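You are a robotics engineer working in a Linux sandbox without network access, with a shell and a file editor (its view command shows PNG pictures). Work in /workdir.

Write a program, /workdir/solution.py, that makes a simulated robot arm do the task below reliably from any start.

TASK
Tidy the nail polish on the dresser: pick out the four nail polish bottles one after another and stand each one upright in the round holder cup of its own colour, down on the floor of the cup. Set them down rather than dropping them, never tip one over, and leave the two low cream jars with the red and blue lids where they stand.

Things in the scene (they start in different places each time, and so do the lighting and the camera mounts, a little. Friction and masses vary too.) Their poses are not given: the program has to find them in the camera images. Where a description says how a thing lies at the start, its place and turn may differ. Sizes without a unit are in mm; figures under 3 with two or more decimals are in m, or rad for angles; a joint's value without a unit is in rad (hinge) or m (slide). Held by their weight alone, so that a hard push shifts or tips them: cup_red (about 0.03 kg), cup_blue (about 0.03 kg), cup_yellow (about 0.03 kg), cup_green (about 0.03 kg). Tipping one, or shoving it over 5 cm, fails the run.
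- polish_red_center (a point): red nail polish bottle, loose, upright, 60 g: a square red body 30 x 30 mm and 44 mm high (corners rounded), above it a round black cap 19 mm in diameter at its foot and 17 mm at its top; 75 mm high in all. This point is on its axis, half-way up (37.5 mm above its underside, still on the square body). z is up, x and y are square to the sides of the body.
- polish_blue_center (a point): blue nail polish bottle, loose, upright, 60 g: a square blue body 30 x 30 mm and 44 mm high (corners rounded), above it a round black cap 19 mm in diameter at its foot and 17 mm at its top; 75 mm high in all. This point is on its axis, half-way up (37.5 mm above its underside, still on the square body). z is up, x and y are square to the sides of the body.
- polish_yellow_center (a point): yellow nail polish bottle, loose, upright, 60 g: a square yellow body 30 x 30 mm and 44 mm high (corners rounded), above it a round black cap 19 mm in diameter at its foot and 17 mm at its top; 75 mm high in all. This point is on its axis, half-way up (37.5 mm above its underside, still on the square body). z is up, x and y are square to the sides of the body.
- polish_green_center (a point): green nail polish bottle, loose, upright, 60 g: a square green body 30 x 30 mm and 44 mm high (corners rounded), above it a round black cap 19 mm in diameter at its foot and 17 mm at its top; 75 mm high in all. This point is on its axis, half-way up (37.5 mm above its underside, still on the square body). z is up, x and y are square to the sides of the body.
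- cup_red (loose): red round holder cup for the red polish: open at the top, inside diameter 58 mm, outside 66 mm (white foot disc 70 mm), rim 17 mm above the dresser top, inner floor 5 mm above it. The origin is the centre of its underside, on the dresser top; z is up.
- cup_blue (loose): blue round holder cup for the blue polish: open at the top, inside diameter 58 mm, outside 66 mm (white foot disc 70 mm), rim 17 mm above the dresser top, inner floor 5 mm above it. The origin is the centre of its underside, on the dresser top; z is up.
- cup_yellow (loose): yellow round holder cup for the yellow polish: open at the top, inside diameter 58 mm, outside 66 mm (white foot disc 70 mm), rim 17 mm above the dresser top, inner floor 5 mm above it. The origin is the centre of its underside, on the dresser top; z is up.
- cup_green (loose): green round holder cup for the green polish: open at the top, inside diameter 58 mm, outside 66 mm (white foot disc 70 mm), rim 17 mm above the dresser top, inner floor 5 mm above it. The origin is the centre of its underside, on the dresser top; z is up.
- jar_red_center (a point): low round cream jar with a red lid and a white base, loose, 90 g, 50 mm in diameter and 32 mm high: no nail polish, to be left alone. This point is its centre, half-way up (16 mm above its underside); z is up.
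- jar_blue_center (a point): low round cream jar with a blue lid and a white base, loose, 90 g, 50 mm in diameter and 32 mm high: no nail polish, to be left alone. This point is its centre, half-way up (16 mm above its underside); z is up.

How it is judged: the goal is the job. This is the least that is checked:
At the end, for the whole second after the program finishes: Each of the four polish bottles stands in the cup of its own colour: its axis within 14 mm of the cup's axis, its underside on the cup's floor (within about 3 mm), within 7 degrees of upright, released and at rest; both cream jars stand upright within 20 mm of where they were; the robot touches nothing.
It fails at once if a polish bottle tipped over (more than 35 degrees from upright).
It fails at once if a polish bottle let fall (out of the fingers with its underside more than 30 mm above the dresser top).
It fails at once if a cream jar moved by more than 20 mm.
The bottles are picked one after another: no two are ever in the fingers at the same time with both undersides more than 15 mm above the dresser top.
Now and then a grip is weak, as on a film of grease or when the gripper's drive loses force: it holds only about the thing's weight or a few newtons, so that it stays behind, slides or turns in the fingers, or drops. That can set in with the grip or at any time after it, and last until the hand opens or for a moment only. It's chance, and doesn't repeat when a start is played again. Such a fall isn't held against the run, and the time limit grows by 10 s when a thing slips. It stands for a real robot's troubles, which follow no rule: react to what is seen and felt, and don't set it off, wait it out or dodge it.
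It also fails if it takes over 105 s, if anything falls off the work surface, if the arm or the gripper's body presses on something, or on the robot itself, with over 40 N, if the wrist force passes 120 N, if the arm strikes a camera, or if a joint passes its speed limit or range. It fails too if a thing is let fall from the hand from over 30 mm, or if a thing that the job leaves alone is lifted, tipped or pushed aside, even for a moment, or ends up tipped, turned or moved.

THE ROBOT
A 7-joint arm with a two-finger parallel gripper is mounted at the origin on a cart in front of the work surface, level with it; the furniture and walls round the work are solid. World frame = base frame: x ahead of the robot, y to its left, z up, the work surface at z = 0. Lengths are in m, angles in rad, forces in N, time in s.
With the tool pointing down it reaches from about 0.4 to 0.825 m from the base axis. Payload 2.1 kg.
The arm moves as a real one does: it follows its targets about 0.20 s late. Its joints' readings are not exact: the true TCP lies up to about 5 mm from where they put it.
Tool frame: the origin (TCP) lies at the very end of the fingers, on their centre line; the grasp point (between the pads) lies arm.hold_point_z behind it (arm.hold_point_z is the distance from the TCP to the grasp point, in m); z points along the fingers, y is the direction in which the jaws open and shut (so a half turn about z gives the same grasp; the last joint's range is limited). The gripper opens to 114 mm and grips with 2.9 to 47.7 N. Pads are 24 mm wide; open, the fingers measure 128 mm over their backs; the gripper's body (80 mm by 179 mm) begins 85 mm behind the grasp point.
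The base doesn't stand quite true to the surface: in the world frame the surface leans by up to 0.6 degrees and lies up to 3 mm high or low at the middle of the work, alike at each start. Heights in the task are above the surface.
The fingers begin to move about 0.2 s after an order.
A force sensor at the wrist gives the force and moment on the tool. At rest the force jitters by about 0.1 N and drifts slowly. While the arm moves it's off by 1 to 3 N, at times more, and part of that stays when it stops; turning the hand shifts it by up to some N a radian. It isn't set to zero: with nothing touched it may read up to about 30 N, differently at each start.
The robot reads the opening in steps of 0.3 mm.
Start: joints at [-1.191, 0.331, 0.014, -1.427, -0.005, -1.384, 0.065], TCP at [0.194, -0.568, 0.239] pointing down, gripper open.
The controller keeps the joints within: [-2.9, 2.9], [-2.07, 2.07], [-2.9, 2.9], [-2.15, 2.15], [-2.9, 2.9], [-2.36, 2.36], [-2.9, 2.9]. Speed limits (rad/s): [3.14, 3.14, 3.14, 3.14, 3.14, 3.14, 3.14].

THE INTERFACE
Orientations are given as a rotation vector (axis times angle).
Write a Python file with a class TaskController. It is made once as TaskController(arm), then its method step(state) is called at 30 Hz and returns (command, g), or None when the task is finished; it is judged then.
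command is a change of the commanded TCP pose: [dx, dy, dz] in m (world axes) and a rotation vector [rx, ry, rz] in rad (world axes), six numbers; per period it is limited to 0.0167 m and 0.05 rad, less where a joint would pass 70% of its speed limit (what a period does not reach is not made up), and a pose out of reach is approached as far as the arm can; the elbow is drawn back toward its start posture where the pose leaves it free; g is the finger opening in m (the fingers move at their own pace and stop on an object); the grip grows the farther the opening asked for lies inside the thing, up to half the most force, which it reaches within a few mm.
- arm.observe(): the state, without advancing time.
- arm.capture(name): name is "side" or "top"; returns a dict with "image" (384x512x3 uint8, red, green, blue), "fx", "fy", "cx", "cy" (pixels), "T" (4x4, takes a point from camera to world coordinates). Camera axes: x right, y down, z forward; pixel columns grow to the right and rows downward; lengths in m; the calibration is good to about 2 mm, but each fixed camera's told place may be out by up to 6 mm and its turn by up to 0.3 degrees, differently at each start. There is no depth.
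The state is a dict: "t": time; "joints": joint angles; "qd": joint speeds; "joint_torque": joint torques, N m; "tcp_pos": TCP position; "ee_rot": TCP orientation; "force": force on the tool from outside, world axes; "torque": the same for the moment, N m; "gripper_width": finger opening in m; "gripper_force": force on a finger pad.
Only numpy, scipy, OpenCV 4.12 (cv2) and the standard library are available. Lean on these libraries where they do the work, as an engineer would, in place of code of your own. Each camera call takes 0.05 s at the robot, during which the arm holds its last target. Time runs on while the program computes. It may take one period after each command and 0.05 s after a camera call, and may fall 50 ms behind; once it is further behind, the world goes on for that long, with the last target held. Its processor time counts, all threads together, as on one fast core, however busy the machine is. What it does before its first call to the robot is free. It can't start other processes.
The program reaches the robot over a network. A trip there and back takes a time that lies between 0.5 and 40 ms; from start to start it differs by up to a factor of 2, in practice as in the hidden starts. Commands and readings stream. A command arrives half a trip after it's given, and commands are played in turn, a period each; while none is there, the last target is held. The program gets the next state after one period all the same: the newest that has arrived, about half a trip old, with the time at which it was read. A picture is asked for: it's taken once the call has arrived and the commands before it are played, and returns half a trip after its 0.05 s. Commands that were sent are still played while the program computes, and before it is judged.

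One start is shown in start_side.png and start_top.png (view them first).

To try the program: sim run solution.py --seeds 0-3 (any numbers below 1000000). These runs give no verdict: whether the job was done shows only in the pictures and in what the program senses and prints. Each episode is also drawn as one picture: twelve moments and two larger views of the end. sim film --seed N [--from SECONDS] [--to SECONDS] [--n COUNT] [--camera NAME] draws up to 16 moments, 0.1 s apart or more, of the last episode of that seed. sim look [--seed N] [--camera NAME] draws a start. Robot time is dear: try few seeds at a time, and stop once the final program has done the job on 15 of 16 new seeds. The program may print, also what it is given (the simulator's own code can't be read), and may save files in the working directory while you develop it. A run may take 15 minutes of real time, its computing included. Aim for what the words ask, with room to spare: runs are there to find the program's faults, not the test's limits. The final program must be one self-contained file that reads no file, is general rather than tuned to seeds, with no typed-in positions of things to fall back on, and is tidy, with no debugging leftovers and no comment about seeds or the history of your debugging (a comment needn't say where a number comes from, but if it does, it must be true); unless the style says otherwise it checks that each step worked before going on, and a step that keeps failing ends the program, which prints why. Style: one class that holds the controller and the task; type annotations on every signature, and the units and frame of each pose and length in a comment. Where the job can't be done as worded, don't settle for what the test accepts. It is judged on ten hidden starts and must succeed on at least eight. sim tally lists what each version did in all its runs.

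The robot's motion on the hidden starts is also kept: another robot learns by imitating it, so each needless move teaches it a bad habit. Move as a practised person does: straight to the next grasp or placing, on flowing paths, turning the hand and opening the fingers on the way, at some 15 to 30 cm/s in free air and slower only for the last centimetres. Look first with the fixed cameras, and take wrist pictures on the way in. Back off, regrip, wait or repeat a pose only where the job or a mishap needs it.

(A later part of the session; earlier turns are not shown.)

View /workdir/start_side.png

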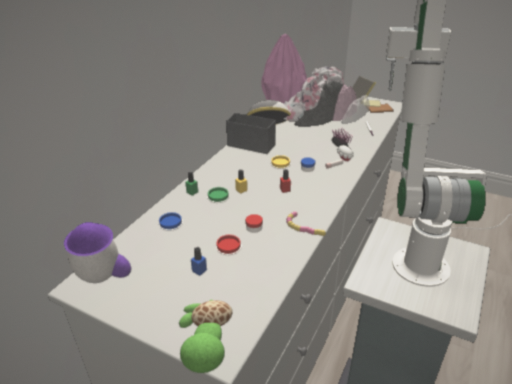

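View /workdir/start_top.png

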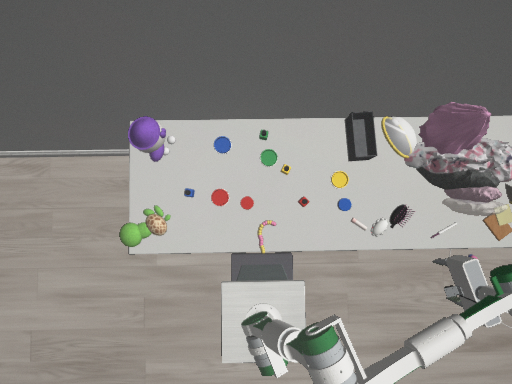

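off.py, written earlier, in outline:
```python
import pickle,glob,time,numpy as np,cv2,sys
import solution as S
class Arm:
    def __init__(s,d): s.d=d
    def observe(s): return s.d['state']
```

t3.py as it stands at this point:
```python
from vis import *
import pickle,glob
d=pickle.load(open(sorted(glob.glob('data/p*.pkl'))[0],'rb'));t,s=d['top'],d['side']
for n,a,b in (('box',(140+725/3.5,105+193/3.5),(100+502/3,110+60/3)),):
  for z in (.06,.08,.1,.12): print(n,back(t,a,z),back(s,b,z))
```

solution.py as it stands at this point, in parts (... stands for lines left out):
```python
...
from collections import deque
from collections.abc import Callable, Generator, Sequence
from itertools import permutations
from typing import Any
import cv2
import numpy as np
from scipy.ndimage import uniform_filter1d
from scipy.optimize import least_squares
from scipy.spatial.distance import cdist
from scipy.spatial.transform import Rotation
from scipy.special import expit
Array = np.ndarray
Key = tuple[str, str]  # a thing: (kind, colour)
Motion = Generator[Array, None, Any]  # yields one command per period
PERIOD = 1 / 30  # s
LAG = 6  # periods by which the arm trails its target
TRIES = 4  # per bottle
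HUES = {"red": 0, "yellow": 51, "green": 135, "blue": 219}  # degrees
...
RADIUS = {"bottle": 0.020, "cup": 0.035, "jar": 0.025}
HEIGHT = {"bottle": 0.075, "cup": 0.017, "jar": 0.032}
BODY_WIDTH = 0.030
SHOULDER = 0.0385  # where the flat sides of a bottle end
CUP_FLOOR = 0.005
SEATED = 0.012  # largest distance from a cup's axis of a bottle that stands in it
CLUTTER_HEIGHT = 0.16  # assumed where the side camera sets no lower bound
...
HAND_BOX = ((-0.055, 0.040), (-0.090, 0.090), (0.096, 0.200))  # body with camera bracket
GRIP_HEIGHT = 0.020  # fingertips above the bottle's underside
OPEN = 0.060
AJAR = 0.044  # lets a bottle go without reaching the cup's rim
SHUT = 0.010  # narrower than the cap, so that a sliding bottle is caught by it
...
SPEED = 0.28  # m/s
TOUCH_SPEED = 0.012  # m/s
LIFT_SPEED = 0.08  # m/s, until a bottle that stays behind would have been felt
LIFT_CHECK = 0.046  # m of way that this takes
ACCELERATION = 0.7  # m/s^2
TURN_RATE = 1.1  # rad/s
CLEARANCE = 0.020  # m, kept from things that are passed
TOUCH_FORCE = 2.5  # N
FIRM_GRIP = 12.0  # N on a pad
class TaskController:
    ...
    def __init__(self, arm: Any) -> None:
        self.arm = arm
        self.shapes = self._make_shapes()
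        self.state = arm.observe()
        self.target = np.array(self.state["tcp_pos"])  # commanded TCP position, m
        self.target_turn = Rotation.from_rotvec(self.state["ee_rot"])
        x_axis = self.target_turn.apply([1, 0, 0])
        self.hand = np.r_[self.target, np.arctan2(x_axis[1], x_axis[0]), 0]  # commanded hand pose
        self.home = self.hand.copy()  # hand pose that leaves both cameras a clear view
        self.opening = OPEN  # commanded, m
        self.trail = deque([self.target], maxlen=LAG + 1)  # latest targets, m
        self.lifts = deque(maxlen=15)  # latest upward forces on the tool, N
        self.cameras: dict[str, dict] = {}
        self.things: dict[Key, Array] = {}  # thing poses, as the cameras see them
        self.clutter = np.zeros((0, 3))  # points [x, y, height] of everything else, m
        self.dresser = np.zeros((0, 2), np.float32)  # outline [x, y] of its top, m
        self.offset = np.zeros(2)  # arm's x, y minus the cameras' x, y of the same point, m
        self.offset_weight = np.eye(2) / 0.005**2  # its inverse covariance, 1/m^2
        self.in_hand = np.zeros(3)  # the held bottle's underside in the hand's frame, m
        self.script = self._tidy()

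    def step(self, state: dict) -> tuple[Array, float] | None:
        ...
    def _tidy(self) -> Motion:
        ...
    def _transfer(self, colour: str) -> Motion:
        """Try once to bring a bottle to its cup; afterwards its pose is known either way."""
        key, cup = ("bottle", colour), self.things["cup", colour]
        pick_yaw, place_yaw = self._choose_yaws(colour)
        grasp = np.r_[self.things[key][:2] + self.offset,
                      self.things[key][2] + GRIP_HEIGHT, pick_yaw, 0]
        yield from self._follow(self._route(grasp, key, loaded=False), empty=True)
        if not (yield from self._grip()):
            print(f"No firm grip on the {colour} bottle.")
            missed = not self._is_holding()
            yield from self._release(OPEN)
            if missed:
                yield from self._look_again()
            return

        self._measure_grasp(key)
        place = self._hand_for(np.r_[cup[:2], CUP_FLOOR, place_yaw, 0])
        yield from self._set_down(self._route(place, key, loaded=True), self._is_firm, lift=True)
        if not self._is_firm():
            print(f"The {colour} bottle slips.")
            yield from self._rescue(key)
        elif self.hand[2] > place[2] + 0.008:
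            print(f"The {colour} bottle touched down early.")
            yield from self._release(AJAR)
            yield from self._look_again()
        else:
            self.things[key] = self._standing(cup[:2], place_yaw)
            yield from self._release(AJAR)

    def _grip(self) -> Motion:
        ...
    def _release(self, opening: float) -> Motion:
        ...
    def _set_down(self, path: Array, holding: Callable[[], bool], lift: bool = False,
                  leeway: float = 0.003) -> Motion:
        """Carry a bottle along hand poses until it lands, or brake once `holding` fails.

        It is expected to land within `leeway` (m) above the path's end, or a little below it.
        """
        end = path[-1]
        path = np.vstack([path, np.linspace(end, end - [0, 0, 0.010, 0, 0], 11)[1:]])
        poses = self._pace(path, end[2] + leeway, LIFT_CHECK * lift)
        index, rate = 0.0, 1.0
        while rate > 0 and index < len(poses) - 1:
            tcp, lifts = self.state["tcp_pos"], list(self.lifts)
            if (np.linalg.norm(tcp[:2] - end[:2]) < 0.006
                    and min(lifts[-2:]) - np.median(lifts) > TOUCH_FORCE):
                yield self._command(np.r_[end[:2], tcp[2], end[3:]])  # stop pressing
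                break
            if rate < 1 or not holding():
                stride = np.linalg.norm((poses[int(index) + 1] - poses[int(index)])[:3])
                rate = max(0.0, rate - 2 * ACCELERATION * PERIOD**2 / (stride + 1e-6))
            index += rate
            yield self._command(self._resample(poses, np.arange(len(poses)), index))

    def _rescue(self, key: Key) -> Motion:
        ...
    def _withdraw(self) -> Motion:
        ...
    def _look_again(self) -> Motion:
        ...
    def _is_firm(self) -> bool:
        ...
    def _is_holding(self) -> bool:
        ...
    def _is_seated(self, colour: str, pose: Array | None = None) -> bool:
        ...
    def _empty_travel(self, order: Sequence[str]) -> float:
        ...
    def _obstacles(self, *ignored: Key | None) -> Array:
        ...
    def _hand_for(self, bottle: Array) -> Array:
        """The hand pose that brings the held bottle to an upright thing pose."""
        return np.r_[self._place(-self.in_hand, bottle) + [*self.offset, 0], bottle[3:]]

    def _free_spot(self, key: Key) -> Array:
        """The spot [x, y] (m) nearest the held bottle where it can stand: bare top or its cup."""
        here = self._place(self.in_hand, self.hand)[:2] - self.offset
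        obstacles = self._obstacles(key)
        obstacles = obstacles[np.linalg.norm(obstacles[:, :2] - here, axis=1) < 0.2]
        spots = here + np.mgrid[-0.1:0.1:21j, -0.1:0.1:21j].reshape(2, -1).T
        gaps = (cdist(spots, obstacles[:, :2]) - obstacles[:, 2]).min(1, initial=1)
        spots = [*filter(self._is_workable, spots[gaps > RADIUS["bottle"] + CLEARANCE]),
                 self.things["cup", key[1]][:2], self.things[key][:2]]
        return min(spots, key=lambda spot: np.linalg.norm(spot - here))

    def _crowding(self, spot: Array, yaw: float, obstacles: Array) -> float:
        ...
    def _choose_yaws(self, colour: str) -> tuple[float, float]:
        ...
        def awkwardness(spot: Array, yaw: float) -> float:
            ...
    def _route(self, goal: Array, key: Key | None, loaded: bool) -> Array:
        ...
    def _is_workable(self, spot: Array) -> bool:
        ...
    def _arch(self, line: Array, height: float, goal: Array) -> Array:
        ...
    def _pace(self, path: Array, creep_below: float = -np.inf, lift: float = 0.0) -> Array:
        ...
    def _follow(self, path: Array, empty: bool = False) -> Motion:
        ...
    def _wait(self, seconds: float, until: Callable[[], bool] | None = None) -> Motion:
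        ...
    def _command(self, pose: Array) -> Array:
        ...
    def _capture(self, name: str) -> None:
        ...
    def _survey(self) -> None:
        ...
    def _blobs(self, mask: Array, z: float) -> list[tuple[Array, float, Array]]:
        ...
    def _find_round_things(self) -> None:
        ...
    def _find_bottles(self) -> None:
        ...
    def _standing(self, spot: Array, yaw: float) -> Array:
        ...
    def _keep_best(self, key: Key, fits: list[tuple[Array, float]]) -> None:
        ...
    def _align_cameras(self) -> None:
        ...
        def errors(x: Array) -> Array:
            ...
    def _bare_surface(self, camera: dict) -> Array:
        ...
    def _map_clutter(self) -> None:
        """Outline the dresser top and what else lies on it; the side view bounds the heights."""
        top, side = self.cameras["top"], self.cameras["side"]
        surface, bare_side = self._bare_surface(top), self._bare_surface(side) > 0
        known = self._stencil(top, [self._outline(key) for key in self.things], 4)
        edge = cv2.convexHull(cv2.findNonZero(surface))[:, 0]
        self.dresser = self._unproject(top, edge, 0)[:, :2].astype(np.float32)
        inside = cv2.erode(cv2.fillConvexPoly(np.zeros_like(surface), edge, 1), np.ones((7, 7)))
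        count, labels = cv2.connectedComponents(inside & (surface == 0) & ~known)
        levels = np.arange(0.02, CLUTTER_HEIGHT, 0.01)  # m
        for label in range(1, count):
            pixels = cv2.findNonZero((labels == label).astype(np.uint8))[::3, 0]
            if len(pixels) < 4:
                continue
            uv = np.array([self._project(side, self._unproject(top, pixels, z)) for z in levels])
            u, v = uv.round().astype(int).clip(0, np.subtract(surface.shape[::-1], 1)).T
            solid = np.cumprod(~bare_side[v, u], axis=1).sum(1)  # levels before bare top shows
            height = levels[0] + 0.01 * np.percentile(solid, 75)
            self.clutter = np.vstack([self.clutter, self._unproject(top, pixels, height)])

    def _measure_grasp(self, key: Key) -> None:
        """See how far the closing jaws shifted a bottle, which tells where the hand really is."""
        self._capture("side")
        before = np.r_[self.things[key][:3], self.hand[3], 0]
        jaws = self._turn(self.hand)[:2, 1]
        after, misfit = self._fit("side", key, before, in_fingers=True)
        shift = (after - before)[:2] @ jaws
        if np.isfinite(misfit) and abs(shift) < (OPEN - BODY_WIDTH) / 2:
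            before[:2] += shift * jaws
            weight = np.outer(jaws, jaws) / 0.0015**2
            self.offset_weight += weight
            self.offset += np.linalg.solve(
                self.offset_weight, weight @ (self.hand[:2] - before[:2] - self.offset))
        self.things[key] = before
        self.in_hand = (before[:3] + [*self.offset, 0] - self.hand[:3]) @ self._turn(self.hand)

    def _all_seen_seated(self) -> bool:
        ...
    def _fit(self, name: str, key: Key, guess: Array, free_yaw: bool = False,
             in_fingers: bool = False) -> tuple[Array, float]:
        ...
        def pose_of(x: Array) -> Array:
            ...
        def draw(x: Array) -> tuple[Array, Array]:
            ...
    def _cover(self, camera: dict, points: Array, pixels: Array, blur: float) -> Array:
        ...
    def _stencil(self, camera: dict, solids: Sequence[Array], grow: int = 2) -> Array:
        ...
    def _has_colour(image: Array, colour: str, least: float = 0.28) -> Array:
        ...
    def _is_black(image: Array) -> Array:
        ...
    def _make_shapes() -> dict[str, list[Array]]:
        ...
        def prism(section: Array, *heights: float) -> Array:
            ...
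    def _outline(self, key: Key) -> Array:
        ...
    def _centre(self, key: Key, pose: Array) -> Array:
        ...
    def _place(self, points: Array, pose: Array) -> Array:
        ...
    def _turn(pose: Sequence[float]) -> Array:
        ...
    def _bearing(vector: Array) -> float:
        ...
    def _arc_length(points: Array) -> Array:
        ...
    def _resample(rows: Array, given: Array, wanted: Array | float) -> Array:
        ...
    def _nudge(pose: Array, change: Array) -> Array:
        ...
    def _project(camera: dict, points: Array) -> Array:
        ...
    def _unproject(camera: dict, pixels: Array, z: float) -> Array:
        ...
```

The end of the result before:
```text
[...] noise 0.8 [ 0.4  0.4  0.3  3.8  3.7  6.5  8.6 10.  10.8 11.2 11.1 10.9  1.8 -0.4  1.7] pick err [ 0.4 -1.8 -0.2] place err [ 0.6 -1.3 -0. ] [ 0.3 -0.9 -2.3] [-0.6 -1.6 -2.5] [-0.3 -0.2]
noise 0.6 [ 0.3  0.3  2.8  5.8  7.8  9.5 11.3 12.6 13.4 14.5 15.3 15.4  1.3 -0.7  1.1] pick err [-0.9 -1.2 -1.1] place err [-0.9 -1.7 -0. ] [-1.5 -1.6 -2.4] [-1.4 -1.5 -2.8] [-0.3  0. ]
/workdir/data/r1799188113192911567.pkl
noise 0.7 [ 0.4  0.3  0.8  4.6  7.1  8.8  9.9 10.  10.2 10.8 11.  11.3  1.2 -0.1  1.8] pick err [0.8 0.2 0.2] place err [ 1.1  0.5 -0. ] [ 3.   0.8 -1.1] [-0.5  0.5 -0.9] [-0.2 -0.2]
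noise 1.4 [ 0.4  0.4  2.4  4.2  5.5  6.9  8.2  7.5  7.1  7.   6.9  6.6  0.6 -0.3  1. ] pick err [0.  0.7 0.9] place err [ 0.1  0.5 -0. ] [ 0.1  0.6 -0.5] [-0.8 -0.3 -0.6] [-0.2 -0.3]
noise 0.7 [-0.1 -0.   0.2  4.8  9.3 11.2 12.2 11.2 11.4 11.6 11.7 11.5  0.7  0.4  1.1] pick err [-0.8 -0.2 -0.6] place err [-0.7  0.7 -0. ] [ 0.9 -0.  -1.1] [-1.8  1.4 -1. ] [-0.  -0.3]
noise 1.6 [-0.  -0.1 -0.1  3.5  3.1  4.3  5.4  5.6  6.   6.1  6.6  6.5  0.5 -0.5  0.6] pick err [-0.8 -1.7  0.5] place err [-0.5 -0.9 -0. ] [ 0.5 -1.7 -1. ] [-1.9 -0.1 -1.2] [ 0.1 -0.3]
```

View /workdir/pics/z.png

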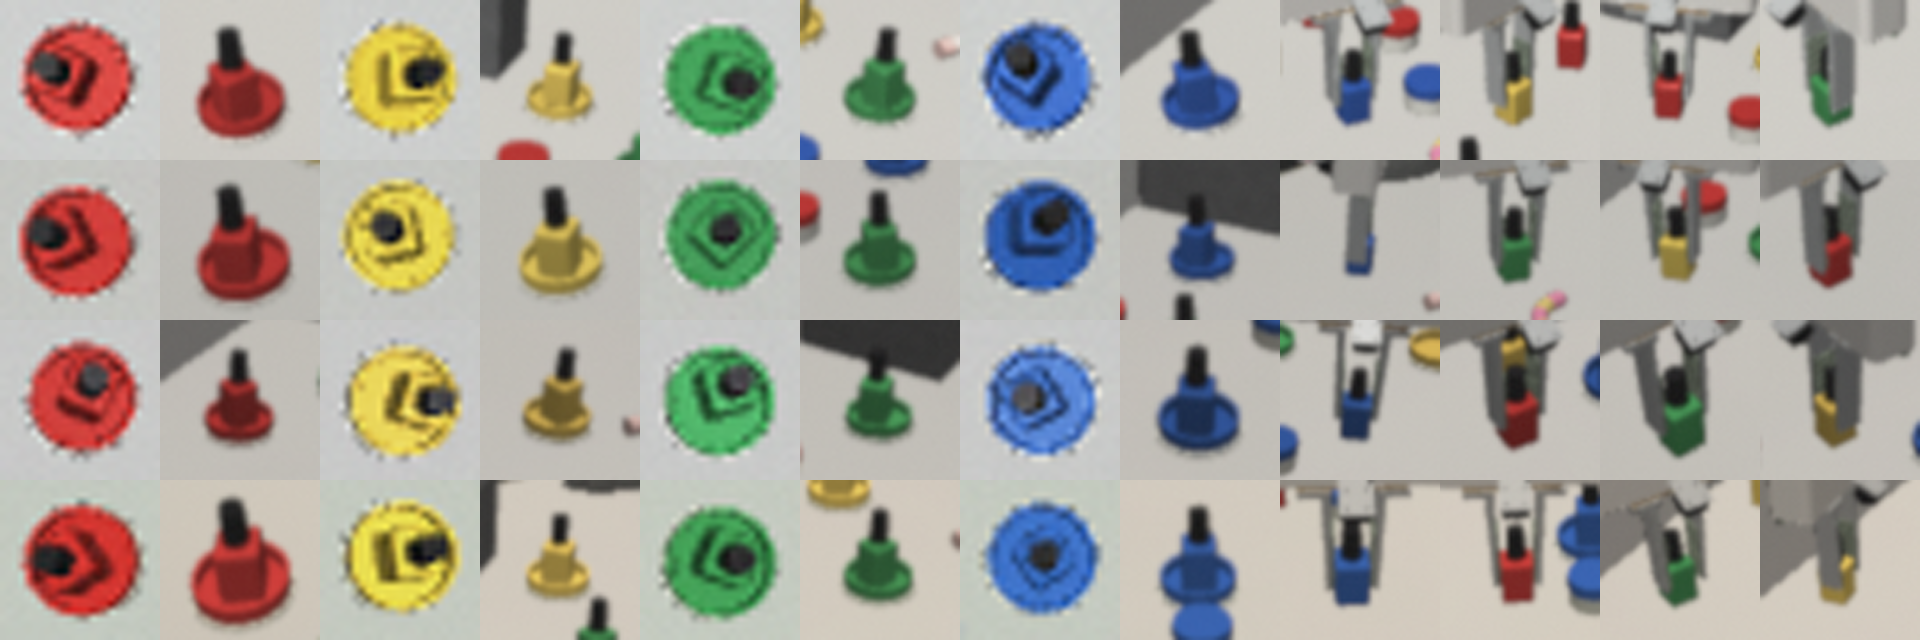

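```bash
cd /workdir; cat > reg.py <<'E'
from off import *
import os
D=[]
for n,f in enumerate(sys.argv[1:]):
    log,ims=pickle.load(open(f,'rb'))
    g=[x for x in ims[2:] if x[0]=='side' and x[2]['gripper_force']>12]
    rel=[log[i] for i in range(1,len(log)) if log[i][2]==.044 and log[i-1][2]==.01]
    if len(g)!=4 or len(rel)!=4 or [x[0] for x in ims[-2:]]!=['top','side']: continue
    a=Arm(dict(top=ims[0][1],side=ims[1][1],state=ims[0][2]));c=S.TaskController(a);c._survey();K=[]
    for x,r in zip(g,rel):
        k=min(S.HUES,key=lambda k:np.linalg.norm(c.things['bottle',k][:2]-x[3][:2]));key=('bottle',k)
        a.d['side']=x[1];c.state=x[2];c.hand=x[3];c._measure_grasp(key);b=c.things[key].copy()
        c.things[key]=c._standing(c.things['cup',k][:2],r[1][3]);K.append((key,b,x,r))
    a.d=dict(top=ims[-2][1]);c._capture('top');c.hand=c.home
    for key,b,x,r in K:
        e,m=c._fit('top',key,c.things[key]);D.append((n,b[:2],x[2]['tcp_pos'][:2],x[3][3],e[:2],r[0]['tcp_pos'][:2],r[1][3],r[0]['tcp_pos'][2]-x[2]['tcp_pos'][2]))
from scipy.optimize import least_squares
Rz=lambda a:np.array([[np.cos(a),-np.sin(a)],[np.sin(a),np.cos(a)]])
N=len(sys.argv)-1
for name,m in (('none',[0]*6),('radial',[1,0,0,0,0,0]),('scale',[0,1,0,0,0,0]),('rad+scale',[1,1,0,0,0,0]),('scale+rot',[0,1,1,0,0,0]),('s+rot+tool',[0,1,1,1,1,0]),('all',[1]*6)):
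    def res(v,raw=False):
        q=v[:6]*m;o=[]
        for n,b,h,y,e,h2,y2,dz in D:
            f=lambda h,y:h*1e3+q[0]*h/np.linalg.norm(h)+q[1]*h+q[2]*Rz(np.pi/2)@h+Rz(y)@q[3:5]+[0,q[5]*h[1]]+v[6+2*n:8+2*n]
            i1=Rz(-y)@(b*1e3-f(h,y));i2=Rz(-y2)@(e*1e3-f(h2,y2));o.append([i1[1],i2[1]-i1[1],i2[0]-i1[0]])
        return np.array(o) if raw else np.r_[np.ravel(o),v[6:]/3,v[:6]*.01]
    r=least_squares(res,np.zeros(6+2*N));print(name,r.x[:6],'rms',np.sqrt((res(r.x,1)**2).mean(0)),'t',r.x[6:])
A=np.array([np.r_[d[5]-d[2],1] for d in D]);z=np.array([d[7] for d in D])*1e3;w=np.linalg.lstsq(A,z)[0];print(w,(A@w-z).std(),z.min(),z.max())
E
OMP_NUM_THREADS=1 python3 reg.py data/r*.pkl
```

```text
none [0. 0. 0. 0. 0. 0.] rms [1.2 1.6 2.9] t [9.9 4.7 3.4 2.7 3.7 0.1 1.3 5.8]
radial [ 5.1  0.   0.  -0.  -0.  -0. ] rms [0.7 1.1 1.5] t [ 4.3  5.1 -1.   3.5  0.7 -1.6 -4.   5.4]
scale [ 0.   7.6 -0.   0.  -0.   0. ] rms [0.9 1.1 1.9] t [ 5.   5.1 -0.4  3.4  1.3 -1.3 -2.5  5.3]
rad+scale [ 6.1 -1.7 -0.  -0.  -0.  -0. ] rms [0.7 1.1 1.4] t [ 4.3  5.1 -1.   3.5  0.7 -1.6 -4.2  5.4]
scale+rot [ 0.   7.5  4.   0.   0.  -0. ] rms [1.  1.1 1.3] t [ 5.2  2.2 -0.6  1.9  1.3 -2.7 -1.6  2.8]
s+rot+tool [ 0.   7.   4.   0.   1.4 -0. ] rms [0.8 1.  1.3] t [ 4.3  1.5 -1.1  1.7  0.5 -3.2 -2.   1.5]
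all [3.6 0.6 3.4 0.1 1.  1.3] rms [0.7 0.9 1.1] t [ 4.6  2.2 -0.8  2.1  0.9 -3.1 -2.7  2.3]
[-7.6 -3.3  5. ] 0.06527191005979426 2.8900065866608524 8.221435472720476
```

```bash
cd /workdir; cat > e3.py <<'E'
exec(open('ed.py').read())
R("# Motion.\n","""# Calibration of the arm's readings, measured in trial runs.
OVERREACH = 0.0045  # m by which the TCP lies farther from the base axis than it reads
SLOPE = np.array([-0.0076, -0.0033])  # rise of the dresser top per m of x and of y
MID_REACH = np.array([0.55, 0.0])  # [x, y] where the dresser top is taken to be at z = 0, m

# Motion.
""")
R('''        grasp = np.r_[self.things[key][:2] + self.offset,
                      self.things[key][2] + GRIP_HEIGHT, pick_yaw, 0]
''','''        self.in_hand = np.array([0, 0, -GRIP_HEIGHT])
        grasp = self._hand_for(np.r_[self.things[key][:3], pick_yaw, 0])
''')
R('''+ [*self.offset, 0], bottle[3:]]
''','''+ self._arm_shift(bottle[:2]), bottle[3:]]

    def _arm_shift(self, spot: Array) -> Array:
        """What to add (m) to a point seen near a spot [x, y] to get the arm's reading there."""
        outward = spot / np.linalg.norm(spot)
        return np.r_[self.offset - OVERREACH * outward, SLOPE @ (spot - MID_REACH)]
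''')
R("self._place(self.in_hand, self.hand)[:2] - self.offset","(self._place(self.in_hand, self.hand) - self._arm_shift(self.hand[:2]))[:2]")
R('''            self.offset += np.linalg.solve(
                self.offset_weight, weight @ (self.hand[:2] - before[:2] - self.offset))''','''            surprise = self.hand[:3] - before[:3] - self._arm_shift(before[:2])
            self.offset += np.linalg.solve(self.offset_weight, weight @ surprise[:2])''')
R("        self.in_hand = (before[:3] + [*self.offset, 0] - self.hand[:3]) @ self._turn(self.hand)","        from_tcp = before[:3] + self._arm_shift(before[:2]) - self.hand[:3]\n        self.in_hand = from_tcp @ self._turn(self.hand)")
R("# arm's x, y minus the cameras' x, y of the same point, m","# correction [x, y] to what the cameras see, learnt at grasps, m")
R("np.r_[end[:2], tcp[2], end[3:]]","np.r_[end[:2], tcp[2] + 0.001, end[3:]]")
R("end - [0, 0, 0.010, 0, 0], 11)","end - [0, 0, 0.007, 0, 0], 8)")
R("np.percentile(solid, 75)","np.median(solid)")
W()
E
python3 e3.py; cat > t8.py <<'E'
from off import *
for f in sorted(glob.glob('data/p*.pkl')):
  c=S.TaskController(Arm(pickle.load(open(f,'rb'))));c._survey()
  print([round(c.clutter[np.linalg.norm(c.clutter[:,:2]-p,axis=1).argmin(),2],2).item() for p in((.68,.42),(.65,-.36),(.38,.4),(.4,-.52),(.33,0))])
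E
python3 t8.py; cat solution.py dbg_tail.py > dbg.py; sim run dbg.py --seeds 4-11 | grep -v drawn
```

```text
[0.09, 0.17, 0.06, 0.09, 0.03]
[0.08, 0.17, 0.06, 0.1, 0.03]
[0.09, 0.17, 0.07, 0.09, 0.03]
[0.08, 0.17, 0.07, 0.09, 0.03]
[0.08, 0.17, 0.07, 0.09, 0.03]
[0.08, 0.17, 0.07, 0.09, 0.03]
seed 4: ran (29.91 s, 0.53 s of it while the program computed)
  peaks (forces smoothed over 0.04 s; joint_speed as a share of its limit): {'wrist_N': 9.64, 'joint_speed': 0.3}
  printed:
    data/r1799188328917627372.pkl
    3.6 yellow [ 511.4 -297.5] yaw -46 shift [-1.7 -1.6] off [1.5 1.5] err [-3.3 -1.6 -0.7]
      7.0 release z 24.3 w 30.0 f 23.8
    9.7 red [593.6 185.6] yaw -44 shift [-0.6 -0.7] off [1.7 1.9] err [-0.7 -1.9 -0. ]
      12.4 release z 26.2 w 30.0 f 23.8
    15.1 blue [ 649.8 -122.4] yaw -77 shift [-1.3 -0.3] off [3.  0.8] err [-0.3 -0.3 -0.3]
      18.6 release z 26.0 w 30.0 f 23.8
    20.9 green [411.8 130.8] yaw -91 shift [ 1.6 -0. ] off [2.1 1.7] err [-0.2 -0.3  0.9]
      24.4 release z 27.5 w 30.3 f 23.6
    Done: each bottle is seen standing in its cup.
      END 25.7 red [2.  1.8] 0.022  END 25.7 yellow [ 1.1 -1.4] 0.022  END 25.7 green [-0.8  2.3] 0.040  END 25.7 blue [ 1.5 -1.4] 0.024
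seed 5: ran (29.22 s, 0.52 s of it while the program computed)
  peaks (forces smoothed over 0.04 s; joint_speed as a share of its limit): {'wrist_N': 12.44, 'joint_speed': 0.4}
  printed:
    data/r1799188328834698751.pkl
    3.4 blue [ 407.4 -285.5] yaw -99 shift [-0.5  0.1] off [ 0.4 -0.1] err [-0.7 -1.7  0.4]
      7.0 release z 26.8 w 30.6 f 23.2
    9.5 yellow [533.8 243.7] yaw -73 shift [-1.  -0.3] off [0.9 1.2] err [-1.1 -0.3  0.5]
      12.0 release z 26.5 w 30.0 f 23.8
    14.7 green [538.  -96.6] yaw -69 shift [0.3 0.1] off [0.8 1. ] err [-0.6 -0.8  0.2]
      17.1 release z 25.7 w 30.3 f 23.7
    19.9 red [ 478.2 -155.4] yaw -26 shift [0.8 1.6] off [ 1.  -0.5] err [-1.1 -0.2 -0.6]
      22.9 release z 24.8 w 30.0 f 23.8
    Done: each bottle is seen standing in its cup.
      END 24.2 red [0.7 1.7] 0.021  END 24.2 yellow [0. 0.] 0.026  END 24.2 green [0.2 0.3] 0.027  END 24.2 blue [-2.2  2. ] 0.024
seed 6: ran (29.08 s, 0.38 s of it while the program computed)
  peaks (forces smoothed over 0.04 s; joint_speed as a share of its limit): {'wrist_N': 9.6, 'joint_speed': 0.22}
  printed:
    data/r1799188329373451223.pkl
    3.3 blue [ 457.1 -323.4] yaw -47 shift [0.2 0.2] off [-0.2 -0.2] err [-3.1 -1.  -0.4]
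      6.4 release z 25.9 w 30.3 f 23.7
    8.8 red [623.    0.9] yaw -44 shift [0.3 0.3] off [-0.3 -0.4] err [-1.4 -1.8  0.6]
      12.6 release z 25.5 w 30.0 f 23.9
    15.3 green [474.8 209.7] yaw -74 shift [-0.1 -0. ] off [-0.2 -0.5] err [-1.3 -0.3 -0.2]
      18.1 release z 24.2 w 30.0 f 23.7
    20.4 yellow [575.  112.5] yaw -66 shift [0.1 0. ] off [-0.2 -0.4] err [-1.  -1.6 -0. ]
      23.2 release z 25.7 w 30.3 f 23.7
    Done: each bottle is seen standing in its cup.
      END 24.5 red [-1.   3.1] 0.019  END 24.5 yellow [1.  0.1] 0.024  END 24.5 green [-0.7  0.2] 0.021  END 24.5 blue [1.4 1. ] 0.019
seed 7: ran (29.64 s, 0.38 s of it while the program computed)
  peaks (forces smoothed over 0.04 s; joint_speed as a share of its limit): {'wrist_N': 8.77, 'joint_speed': 0.43}
  printed:
    data/r1799188329007002401.pkl
    3.1 green [ 445.6 -378.5] yaw -73 shift [-0.1 -0. ] off [0.1 0. ] err [-2.4 -1.2 -0.1]
      6.5 release z 25.9 w 30.6 f 23.5
    9.0 blue [564.7 -73.3] yaw -43 shift [2.1 2.2] off [ 0.7 -3.8] err [-1.  -0.4  0.3]
      11.6 release z 27.6 w 30.0 f 23.8
    14.7 yellow [453.4  89.4] yaw -76 shift [-0.8 -0.2] off [ 1.2 -4.2] err [-1.3 -0.2 -0.3]
      17.6 release z 24.3 w 30.0 f 23.8
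    20.0 red [637.4  88.7] yaw -55 shift [-0.4 -0.2] off [ 1.2 -4. ] err [-1.2  0.   0.1]
      22.9 release z 26.2 w 30.0 f 23.8
    Done: each bottle is seen standing in its cup.
      END 24.3 red [-0.6 -0.3] 0.025  END 24.3 yellow [-1.4  0.6] 0.027  END 24.3 green [-1.5  0.8] 0.026  END 24.3 blue [ 1.  -0.8] 0.021
seed 8: ran (29.49 s, 0.6 s of it while the program computed)
  peaks (forces smoothed over 0.04 s; joint_speed as a share of its limit): {'wrist_N': 13.22, 'joint_speed': 0.28}
  printed:
    data/r1799188380127445768.pkl
    3.8 red [ 436.9 -178.3] yaw -89 shift [-0.3 -0. ] off [0.3 0. ] err [-1.5 -1.1 -0.4]
      6.7 release z 25.2 w 30.0 f 23.8
    9.7 blue [556.1 106.5] yaw -74 shift [-1.6 -0.5] off [0.8 1.8] err [-0.2 -1.5 -0.4]
      12.2 release z 26.2 w 30.0 f 23.8
    15.1 yellow [651.9 230.9] yaw -97 shift [-1.2  0.1] off [1.3 0.6] err [-0.3 -0.7  0.1]
      18.6 release z 26.5 w 30.0 f 23.8
    21.4 green [568.1 -11.7] yaw -52 shift [-2.4 -1.9] off [1.4 3.8] err [-0.5 -1.7 -0.3]
      24.3 release z 27.1 w 30.0 f 23.8
    Done: each bottle is seen standing in its cup.
      END 25.6 red [-1.2  1.1] 0.021  END 25.6 yellow [ 1.7 -0.9] 0.024  END 25.6 green [-0.7  0.6] 0.025  END 25.6 blue [-0.6 -0.8] 0.026
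seed 9: ran (28.19 s, 0.77 s of it while the program computed)
  peaks (forces smoothed over 0.04 s; joint_speed as a share of its limit): {'wrist_N': 12.97, 'joint_speed': 0.38}
  printed:
    data/r1799188380099776889.pkl
    3.9 blue [ 500.4 -260.9] yaw -3 shift [0.  0.3] off [-0.  -0.2] err [-3.3 -1.7 -1. ]
      6.8 release z 25.5 w 30.0 f 23.8
    9.2 red [507.   81.7] yaw -21 shift [1.2 3.1] off [-4. -1.] err [-1.1 -0.1  0.6]
      11.9 release z 25.3 w 30.0 f 23.9
    14.5 yellow [457.1 212.3] yaw -15 shift [0.1 0.4] off [-4.2 -1.2] err [-1.6 -0.5 -0.3]
      17.7 release z 24.9 w 30.0 f 23.8
    20.3 green [ 585.9 -149.8] yaw -55 shift [0.5 0.3] off [-4.8 -1.1] err [-1.  -0.  -0.4]
      22.8 release z 26.8 w 30.0 f 23.8
    Done: each bottle is seen standing in its cup.
      END 24.2 red [-0.2  2.6] 0.026  END 24.2 yellow [1.5 2.4] 0.029  END 24.2 green [ 0.5 -0.3] 0.026  END 24.2 blue [2.1 3.9] 0.026
seed 10: ran (31.4 s, 0.56 s of it while the program computed)
  peaks (forces smoothed over 0.04 s; joint_speed as a share of its limit): {'wrist_N': 11.64, 'joint_speed': 0.3}
  printed:
    data/r1799188380836908649.pkl
    3.5 green [ 473.3 -289.7] yaw -70 shift [1.  0.4] off [-0.9 -0.3] err [-2.1 -0.3 -1.1]
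    The green bottle slips.
      8.2 release z 18.1 w 30.0 f 10.3
    11.0 yellow [552.2 -32.4] yaw -90 shift [-0.8 -0. ] off [-0.4 -1.2] err [-1.2 -1.9 -0.4]
      13.4 release z 25.9 w 30.0 f 23.8
    16.5 blue [684.8 -46. ] yaw -22 shift [1.7 4.1] off [ 0.2 -5.3] err [-0.3  0.  -0.8]
      19.3 release z 25.2 w 30.0 f 23.9
    22.1 red [466.5 321.7] yaw -27 shift [-0.1 -0.2] off [ 0.2 -5.2] err [-1.1  1.1  0.1]
      24.7 release z 24.5 w 30.0 f 18.9
    Done: each bottle is seen standing in its cup.
      END 26.0 red [0.8 1.5] 0.014  END 26.0 yellow [-0.9  1.3] 0.022  END 26.0 green [-0.3  0.2] 0.017  END 26.0 blue [1.7 0.4] 0.019
seed 11: ran (32.69 s, 0.6 s of it while the program computed)
  peaks (forces smoothed over 0.04 s; joint_speed as a share of its limit): {'wrist_N': 9.99, 'joint_speed': 0.43}
  printed:
    data/r1799188384146307714.pkl
    3.6 red [ 435.2 -276.3] yaw -55 shift [0.4 0.3] off [-0.4 -0.3] err [-2.7 -0.7 -0.3]
      7.3 release z 25.1 w 30.0 f 23.8
    9.6 blue [514.5 261. ] yaw -54 shift [-0.4 -0.3] off [-0.2 -0.1] err [-0.7 -0.8  0.8]
      14.1 release z 27.6 w 30.0 f 23.9
    17.6 yellow [ 575.1 -195.4] yaw -90 shift [-2.  0.] off [ 1.4 -2. ] err [-1.9 -1.4 -2.1]
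      20.0 release z 23.5 w 30.0 f 23.8
    22.7 green [563.8 -55.4] yaw -57 shift [0.3 0.2] off [ 1.3 -2.2] err [-1.5 -1.3 -0.7]
      25.8 release z 24.1 w 30.0 f 23.8
    Done: each bottle is seen standing in its cup.
      END 27.1 red [-0.1  0.9] 0.020  END 27.1 yellow [1.7 0.5] 0.023  END 27.1 green [-1.2  1.8] 0.018  END 27.1 blue [3.9 4. ] 0.017
8 run
```

```bash
cd /workdir; sed -i 's/np.median(solid)/np.percentile(solid, 75)/' solution.py; python3 t8.py; cat > tr.py <<'E'
import pickle,sys,numpy as np
np.set_printoptions(precision=1,suppress=True,linewidth=220)
log,ims=pickle.load(open(sys.argv[1],'rb'));a,b=map(float,sys.argv[2:4])
for s,h,g in log[::int(sys.argv[4])]:
    if a<s['t']<b: print('%.2f'%s['t'],h[:3]*1e3,s['tcp_pos']*1e3,s['force']-log[0][0]['force'],'w %.1f f %.1f g %.0f'%(s['gripper_width']*1e3,s['gripper_force'],g*1e3))
E
python3 tr.py data/r1799188380836908649.pkl 3.2 8.6 3;python3 tr.py data/r1799188380836908649.pkl 22 25 4; sim tally
```

```bash
cd /workdir; cp $(ls -t pics/film_*_10.png | head -1) pics/last.png
```

View /workdir/pics/last.png

```text
[0.17, 0.17, 0.1, 0.13, 0.03]
[0.17, 0.17, 0.1, 0.13, 0.03]
[0.17, 0.17, 0.1, 0.11, 0.03]
[0.17, 0.17, 0.1, 0.11, 0.03]
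[0.17, 0.17, 0.1, 0.12, 0.03]
[0.17, 0.17, 0.1, 0.12, 0.03]
3.27 [ 469.4 -287.4   21.5] [ 467.4 -288.4   21.6] [-0.3 -0.2  0.3] w 49.5 f 0.0 g 10
3.38 [ 469.4 -287.4   21.5] [ 467.6 -287.8   20.7] [-0.1  0.   0.1] w 36.7 f 0.0 g 10
3.48 [ 469.4 -287.4   21.5] [ 467.4 -287.7   20.4] [-0.1  0.   3. ] w 30.0 f 23.7 g 10
3.64 [ 469.4 -287.4   23.5] [ 467.4 -287.6   20.4] [-0.4 -0.2  4.1] w 30.0 f 23.7 g 10
3.74 [ 469.4 -287.4   30.3] [ 467.4 -287.7   20.4] [-0.6 -0.6  2.8] w 30.0 f 23.7 g 10
3.84 [ 469.4 -287.4   38.3] [ 467.6 -286.5   20.7] [-0.2 -0.8 -0.4] w 30.0 f 23.7 g 10
3.94 [ 469.4 -287.4   46.3] [ 467.  -285.7   24.4] [-0.1  0.7 -0.9] w 30.0 f 23.7 g 10
4.04 [ 469.6 -287.3   54.3] [ 467.8 -286.5   32.2] [ 0.3  0.5 -1.2] w 30.0 f 23.7 g 10
4.14 [ 472.5 -285.8   61.2] [ 468.4 -287.    41. ] [ 0.   0.9 -1.4] w 30.0 f 23.7 g 10
4.24 [ 479.2 -282.4   65.6] [ 469.1 -287.1   49.5] [-0.5  0.5 -0.2] w 30.0 f 23.7 g 10
4.34 [ 491.6 -276.6   68.8] [ 471.9 -286.1   56.8] [-0.9 -0.4 -0.6] w 30.0 f 23.7 g 10
4.44 [ 510.9 -268.2   70. ] [ 477.9 -283.3   62.5] [-1.1 -1.5 -1.8] w 30.0 f 23.7 g 10
4.54 [ 536.1 -258.7   70. ] [ 489.7 -278.8   68. ] [-0.9 -1.2 -0.1] w 30.0 f 23.7 g 10
4.64 [ 562.7 -250.1   70. ] [ 506.6 -271.9   70.3] [-1.4 -1.2 -0.4] w 30.0 f 23.7 g 10
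4.74 [ 589.6 -243.2   69.8] [ 529.2 -263.3   71.3] [ 0.3  0.2 -0.8] w 30.0 f 23.7 g 10
4.84 [ 612.6 -238.4   66.8] [ 554.7 -254.2   71.7] [ 1.4 -0.2  1.4] w 30.0 f 23.7 g 10
4.94 [ 625.5 -236.1   59.5] [ 580.9 -246.3   71.3] [1.  1.2 0.2] w 30.0 f 11.0 g 10
5.04 [ 627.4 -235.8   58.3] [ 605.6 -239.7   68.4] [-0.3 -0.8 -0.8] w 30.0 f 10.3 g 10
5.14 [ 629.7 -235.5   56.4] [ 619.6 -236.9   63.7] [-1.1 -0.4 -1.3] w 30.0 f 10.3 g 10
5.24 [ 630.3 -235.4   53.4] [ 625.2 -235.8   60.3] [-0.2  0.3 -0.6] w 30.0 f 10.3 g 10
5.34 [ 630.4 -235.4   51.3] [ 628.1 -235.8   57.2] [ 0.4  0.1 -0.8] w 30.0 f 10.3 g 10
5.44 [ 630.5 -235.4   49.9] [ 628.7 -235.6   54. ] [ 0.2  0.  -1.2] w 30.0 f 10.3 g 10
5.54 [ 630.6 -235.4   48.7] [ 628.9 -235.7   51.5] [-0.4  0.1 -1. ] w 30.0 f 10.3 g 10
5.64 [ 630.6 -235.3   47.5] [ 628.8 -236.1   49.7] [-0.5  0.7 -0.3] w 30.0 f 10.3 g 10
5.74 [ 630.6 -235.3   46.3] [ 628.6 -236.6   48.4] [-0.5  0.1 -1. ] w 30.0 f 10.3 g 10
5.84 [ 630.6 -235.3   45.1] [ 629.6 -236.2   47.3] [-0.1 -0.  -1.1] w 30.0 f 10.3 g 10
5.94 [ 630.7 -235.3   43.9] [ 630.3 -236.    46.3] [ 0.1  0.6 -0.5] w 30.0 f 10.3 g 10
6.04 [ 630.7 -235.3   42.7] [ 631.  -236.    45.4] [ 0.2  0.7 -0.6] w 30.0 f 10.3 g 10
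6.14 [ 630.7 -235.3   41.5] [ 631.4 -236.    44.3] [-0.1  0.1 -1.2] w 30.0 f 10.3 g 10
6.24 [ 630.7 -235.3   40.3] [ 630.9 -235.7   42.7] [-0.6  0.5 -1. ] w 30.0 f 10.3 g 10
6.34 [ 630.7 -235.3   39.1] [ 630.6 -235.6   41.2] [ 0.1  0.3 -0.9] w 30.0 f 10.3 g 10
6.44 [ 630.7 -235.3   37.9] [ 630.3 -235.6   39.8] [-0.5  0.4 -0.6] w 30.0 f 10.3 g 10
6.54 [ 630.7 -235.3   36.7] [ 630.2 -235.5   38.4] [-0.   0.4 -0.5] w 30.0 f 10.3 g 10
6.64 [ 630.7 -235.3   35.5] [ 630.1 -235.5   37.2] [ 0.3  0.4 -1. ] w 30.0 f 10.3 g 10
6.74 [ 630.7 -235.3   34.3] [ 630.1 -235.5   36. ] [-0.2  0.2 -0.6] w 30.0 f 10.3 g 10
6.84 [ 630.7 -235.3   33.1] [ 630.1 -235.5   34.7] [-0.3  0.3 -0.6] w 30.0 f 10.3 g 10
6.94 [ 630.7 -235.3   31.9] [ 630.  -235.5   33.5] [-0.1  0.2 -0.5] w 30.0 f 10.3 g 10
7.04 [ 630.7 -235.3   30.7] [ 630.  -235.5   32.3] [ 0.1  0.3 -0.8] w 30.0 f 10.3 g 10
7.14 [ 630.7 -235.3   29.5] [ 630.  -235.5   31.1] [ 0.4 -0.4 -1.1] w 30.0 f 10.3 g 10
7.24 [ 630.7 -235.3   28.3] [ 630.  -235.5   29.9] [-0.1  0.1 -0.8] w 30.0 f 10.3 g 10
7.34 [ 630.7 -235.3   27.1] [ 630.  -235.5   28.7] [-0.2  0.2 -0.4] w 30.0 f 10.3 g 10
7.44 [ 630.7 -235.3   25.9] [ 630.  -235.5   27.5] [-0.4  0.5 -0.6] w 30.0 f 10.3 g 10
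7.54 [ 630.7 -235.3   24.7] [ 630.  -235.5   26.3] [-0.5  0.2 -0.5] w 30.0 f 10.3 g 10
7.64 [ 630.7 -235.3   23.5] [ 630.  -235.5   25.1] [-0.4 -0.  -0.7] w 30.0 f 10.3 g 10
7.74 [ 630.7 -235.3   22.3] [ 630.1 -235.5   24.1] [-0.2  0.2  1.2] w 30.0 f 10.3 g 10
7.84 [ 630.7 -235.3   21.1] [ 630.1 -235.8   23.3] [-0.4  0.1  1.2] w 30.0 f 10.3 g 10
7.94 [ 630.7 -235.3   19.9] [ 630.1 -236.    22. ] [-0.8  0.1  1.7] w 30.0 f 10.3 g 10
8.04 [ 630.7 -235.3   18.9] [ 630.1 -235.9   20.6] [-0.6 -0.1  1.1] w 30.0 f 10.3 g 10
8.14 [ 630.7 -235.3   18.3] [ 630.1 -235.8   19.3] [-0.6  0.7  1. ] w 30.0 f 10.3 g 10
8.24 [ 630.7 -235.3   18.1] [ 630.1 -235.7   18.3] [-0.7  0.4  1.4] w 30.0 f 10.3 g 44
8.34 [ 630.7 -235.3   18.1] [ 630.  -235.6   17.5] [-0.3  0.3  1.4] w 30.0 f 10.3 g 44
8.44 [ 630.7 -235.3   18.1] [ 630.  -235.6   17.2] [-0.2  0.3  1.7] w 30.0 f 10.3 g 44
8.54 [ 630.7 -235.3   18.9] [ 630.2 -235.2   16.7] [-0.3  0.2 -0. ] w 36.4 f 0.0 g 44
22.07 [463.  313.9  20.3] [461.9 315.   19.7] [-0.3 -1.3  2.6] w 30.0 f 23.8 g 10
22.27 [463.  313.9  28.3] [461.8 315.   19.1] [ 0.3 -1.1  1.3] w 30.0 f 18.9 g 10
22.41 [463.  313.9  39. ] [460.5 314.2  19.6] [-0.2 -1.2 -1.3] w 30.0 f 18.9 g 10
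22.54 [463.  313.9  49.7] [459.2 313.1  27.9] [ 0.5 -1.7 -2. ] w 30.0 f 18.9 g 10
22.68 [464.9 311.6  59.6] [461.2 314.7  39.8] [ 0.5 -1.2 -1.1] w 30.0 f 18.9 g 10
22.81 [471.8 303.3  66.2] [462.1 314.3  51. ] [-0.2 -0.7 -0.6] w 30.0 f 18.9 g 10
22.94 [486.9 285.2  69.7] [464.8 310.9  60. ] [-0.7 -0.6 -1.4] w 30.0 f 18.9 g 10
23.07 [509.3 258.3  70. ] [474.9 299.7  66. ] [ 0.6 -0.3  0.3] w 30.0 f 18.9 g 10
23.21 [533.2 229.6  70. ] [492.9 279.4  71. ] [-0.1 -1.  -0.4] w 30.0 f 18.9 g 10
23.34 [555.1 203.2  67.9] [515.  252.9  72.3] [ 0.9 -3.7 -0. ] w 30.0 f 18.9 g 10
23.48 [567.7 188.1  57. ] [538.1 225.1  71.9] [-0.9 -1.5  0. ] w 30.0 f 18.9 g 10
23.61 [569.8 185.6  43.9] [558.1 199.5  66.7] [ 1.5 -2.6  0.3] w 30.0 f 18.9 g 10
23.74 [569.8 185.6  35.7] [567.4 188.   54.9] [ 0.6 -2.2 -0.6] w 30.0 f 18.9 g 10
23.88 [569.8 185.6  31. ] [568.4 189.6  44.5] [ 0.4 -1.1 -1.3] w 30.0 f 18.9 g 10
24.01 [569.8 185.6  28.2] [570.6 189.7  36.5] [-0.1 -1.3 -0.7] w 30.0 f 18.9 g 10
24.14 [569.8 185.6  26.4] [568.7 188.   31.2] [-0.2 -1.2 -0.7] w 30.0 f 18.9 g 10
24.27 [569.8 185.6  24.8] [568.  187.1  28. ] [ 0.6 -1.7 -0.4] w 30.0 f 18.9 g 10
24.41 [569.8 185.6  23.2] [568.3 186.8  26. ] [-0.1 -1.4 -0.2] w 30.0 f 18.9 g 10
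24.54 [569.8 185.6  21.6] [568.4 186.8  24.2] [ 0.1 -1.2 -0.7] w 30.0 f 18.9 g 10
24.68 [569.8 185.6  24.5] [568.8 186.7  23.1] [-0.3 -1.8  2.5] w 30.0 f 18.9 g 44
24.81 [569.8 185.6  24.5] [568.9 186.6  22.5] [-0.5 -1.1  0.6] w 30.0 f 18.9 g 44
24.94 [569.8 185.6  24.8] [568.7 186.6  22.5] [-0.2 -1.3  0.2] w 32.8 f 0.0 g 44
version 1, probe.py: 6 runs, on seeds 0-5; peak wrist force 0 N, highest fall 0 mm, largest shift of a thing to be left alone 0 mm
version 2, probe2.py: 1 runs, on seeds 3; peak wrist force 23 N, highest fall 0 mm, largest shift of a thing to be left alone 0 mm
version 3, dbg.py: 4 runs, on seeds 0-3; peak wrist force 14 N, highest fall 0 mm, largest shift of a thing to be left alone 0 mm
version 4, dbg.py: 8 runs, on seeds 4-11; peak wrist force 13 N, highest fall 0 mm, largest shift of a thing to be left alone 0 mm
The program as it stands hasn't run.
```

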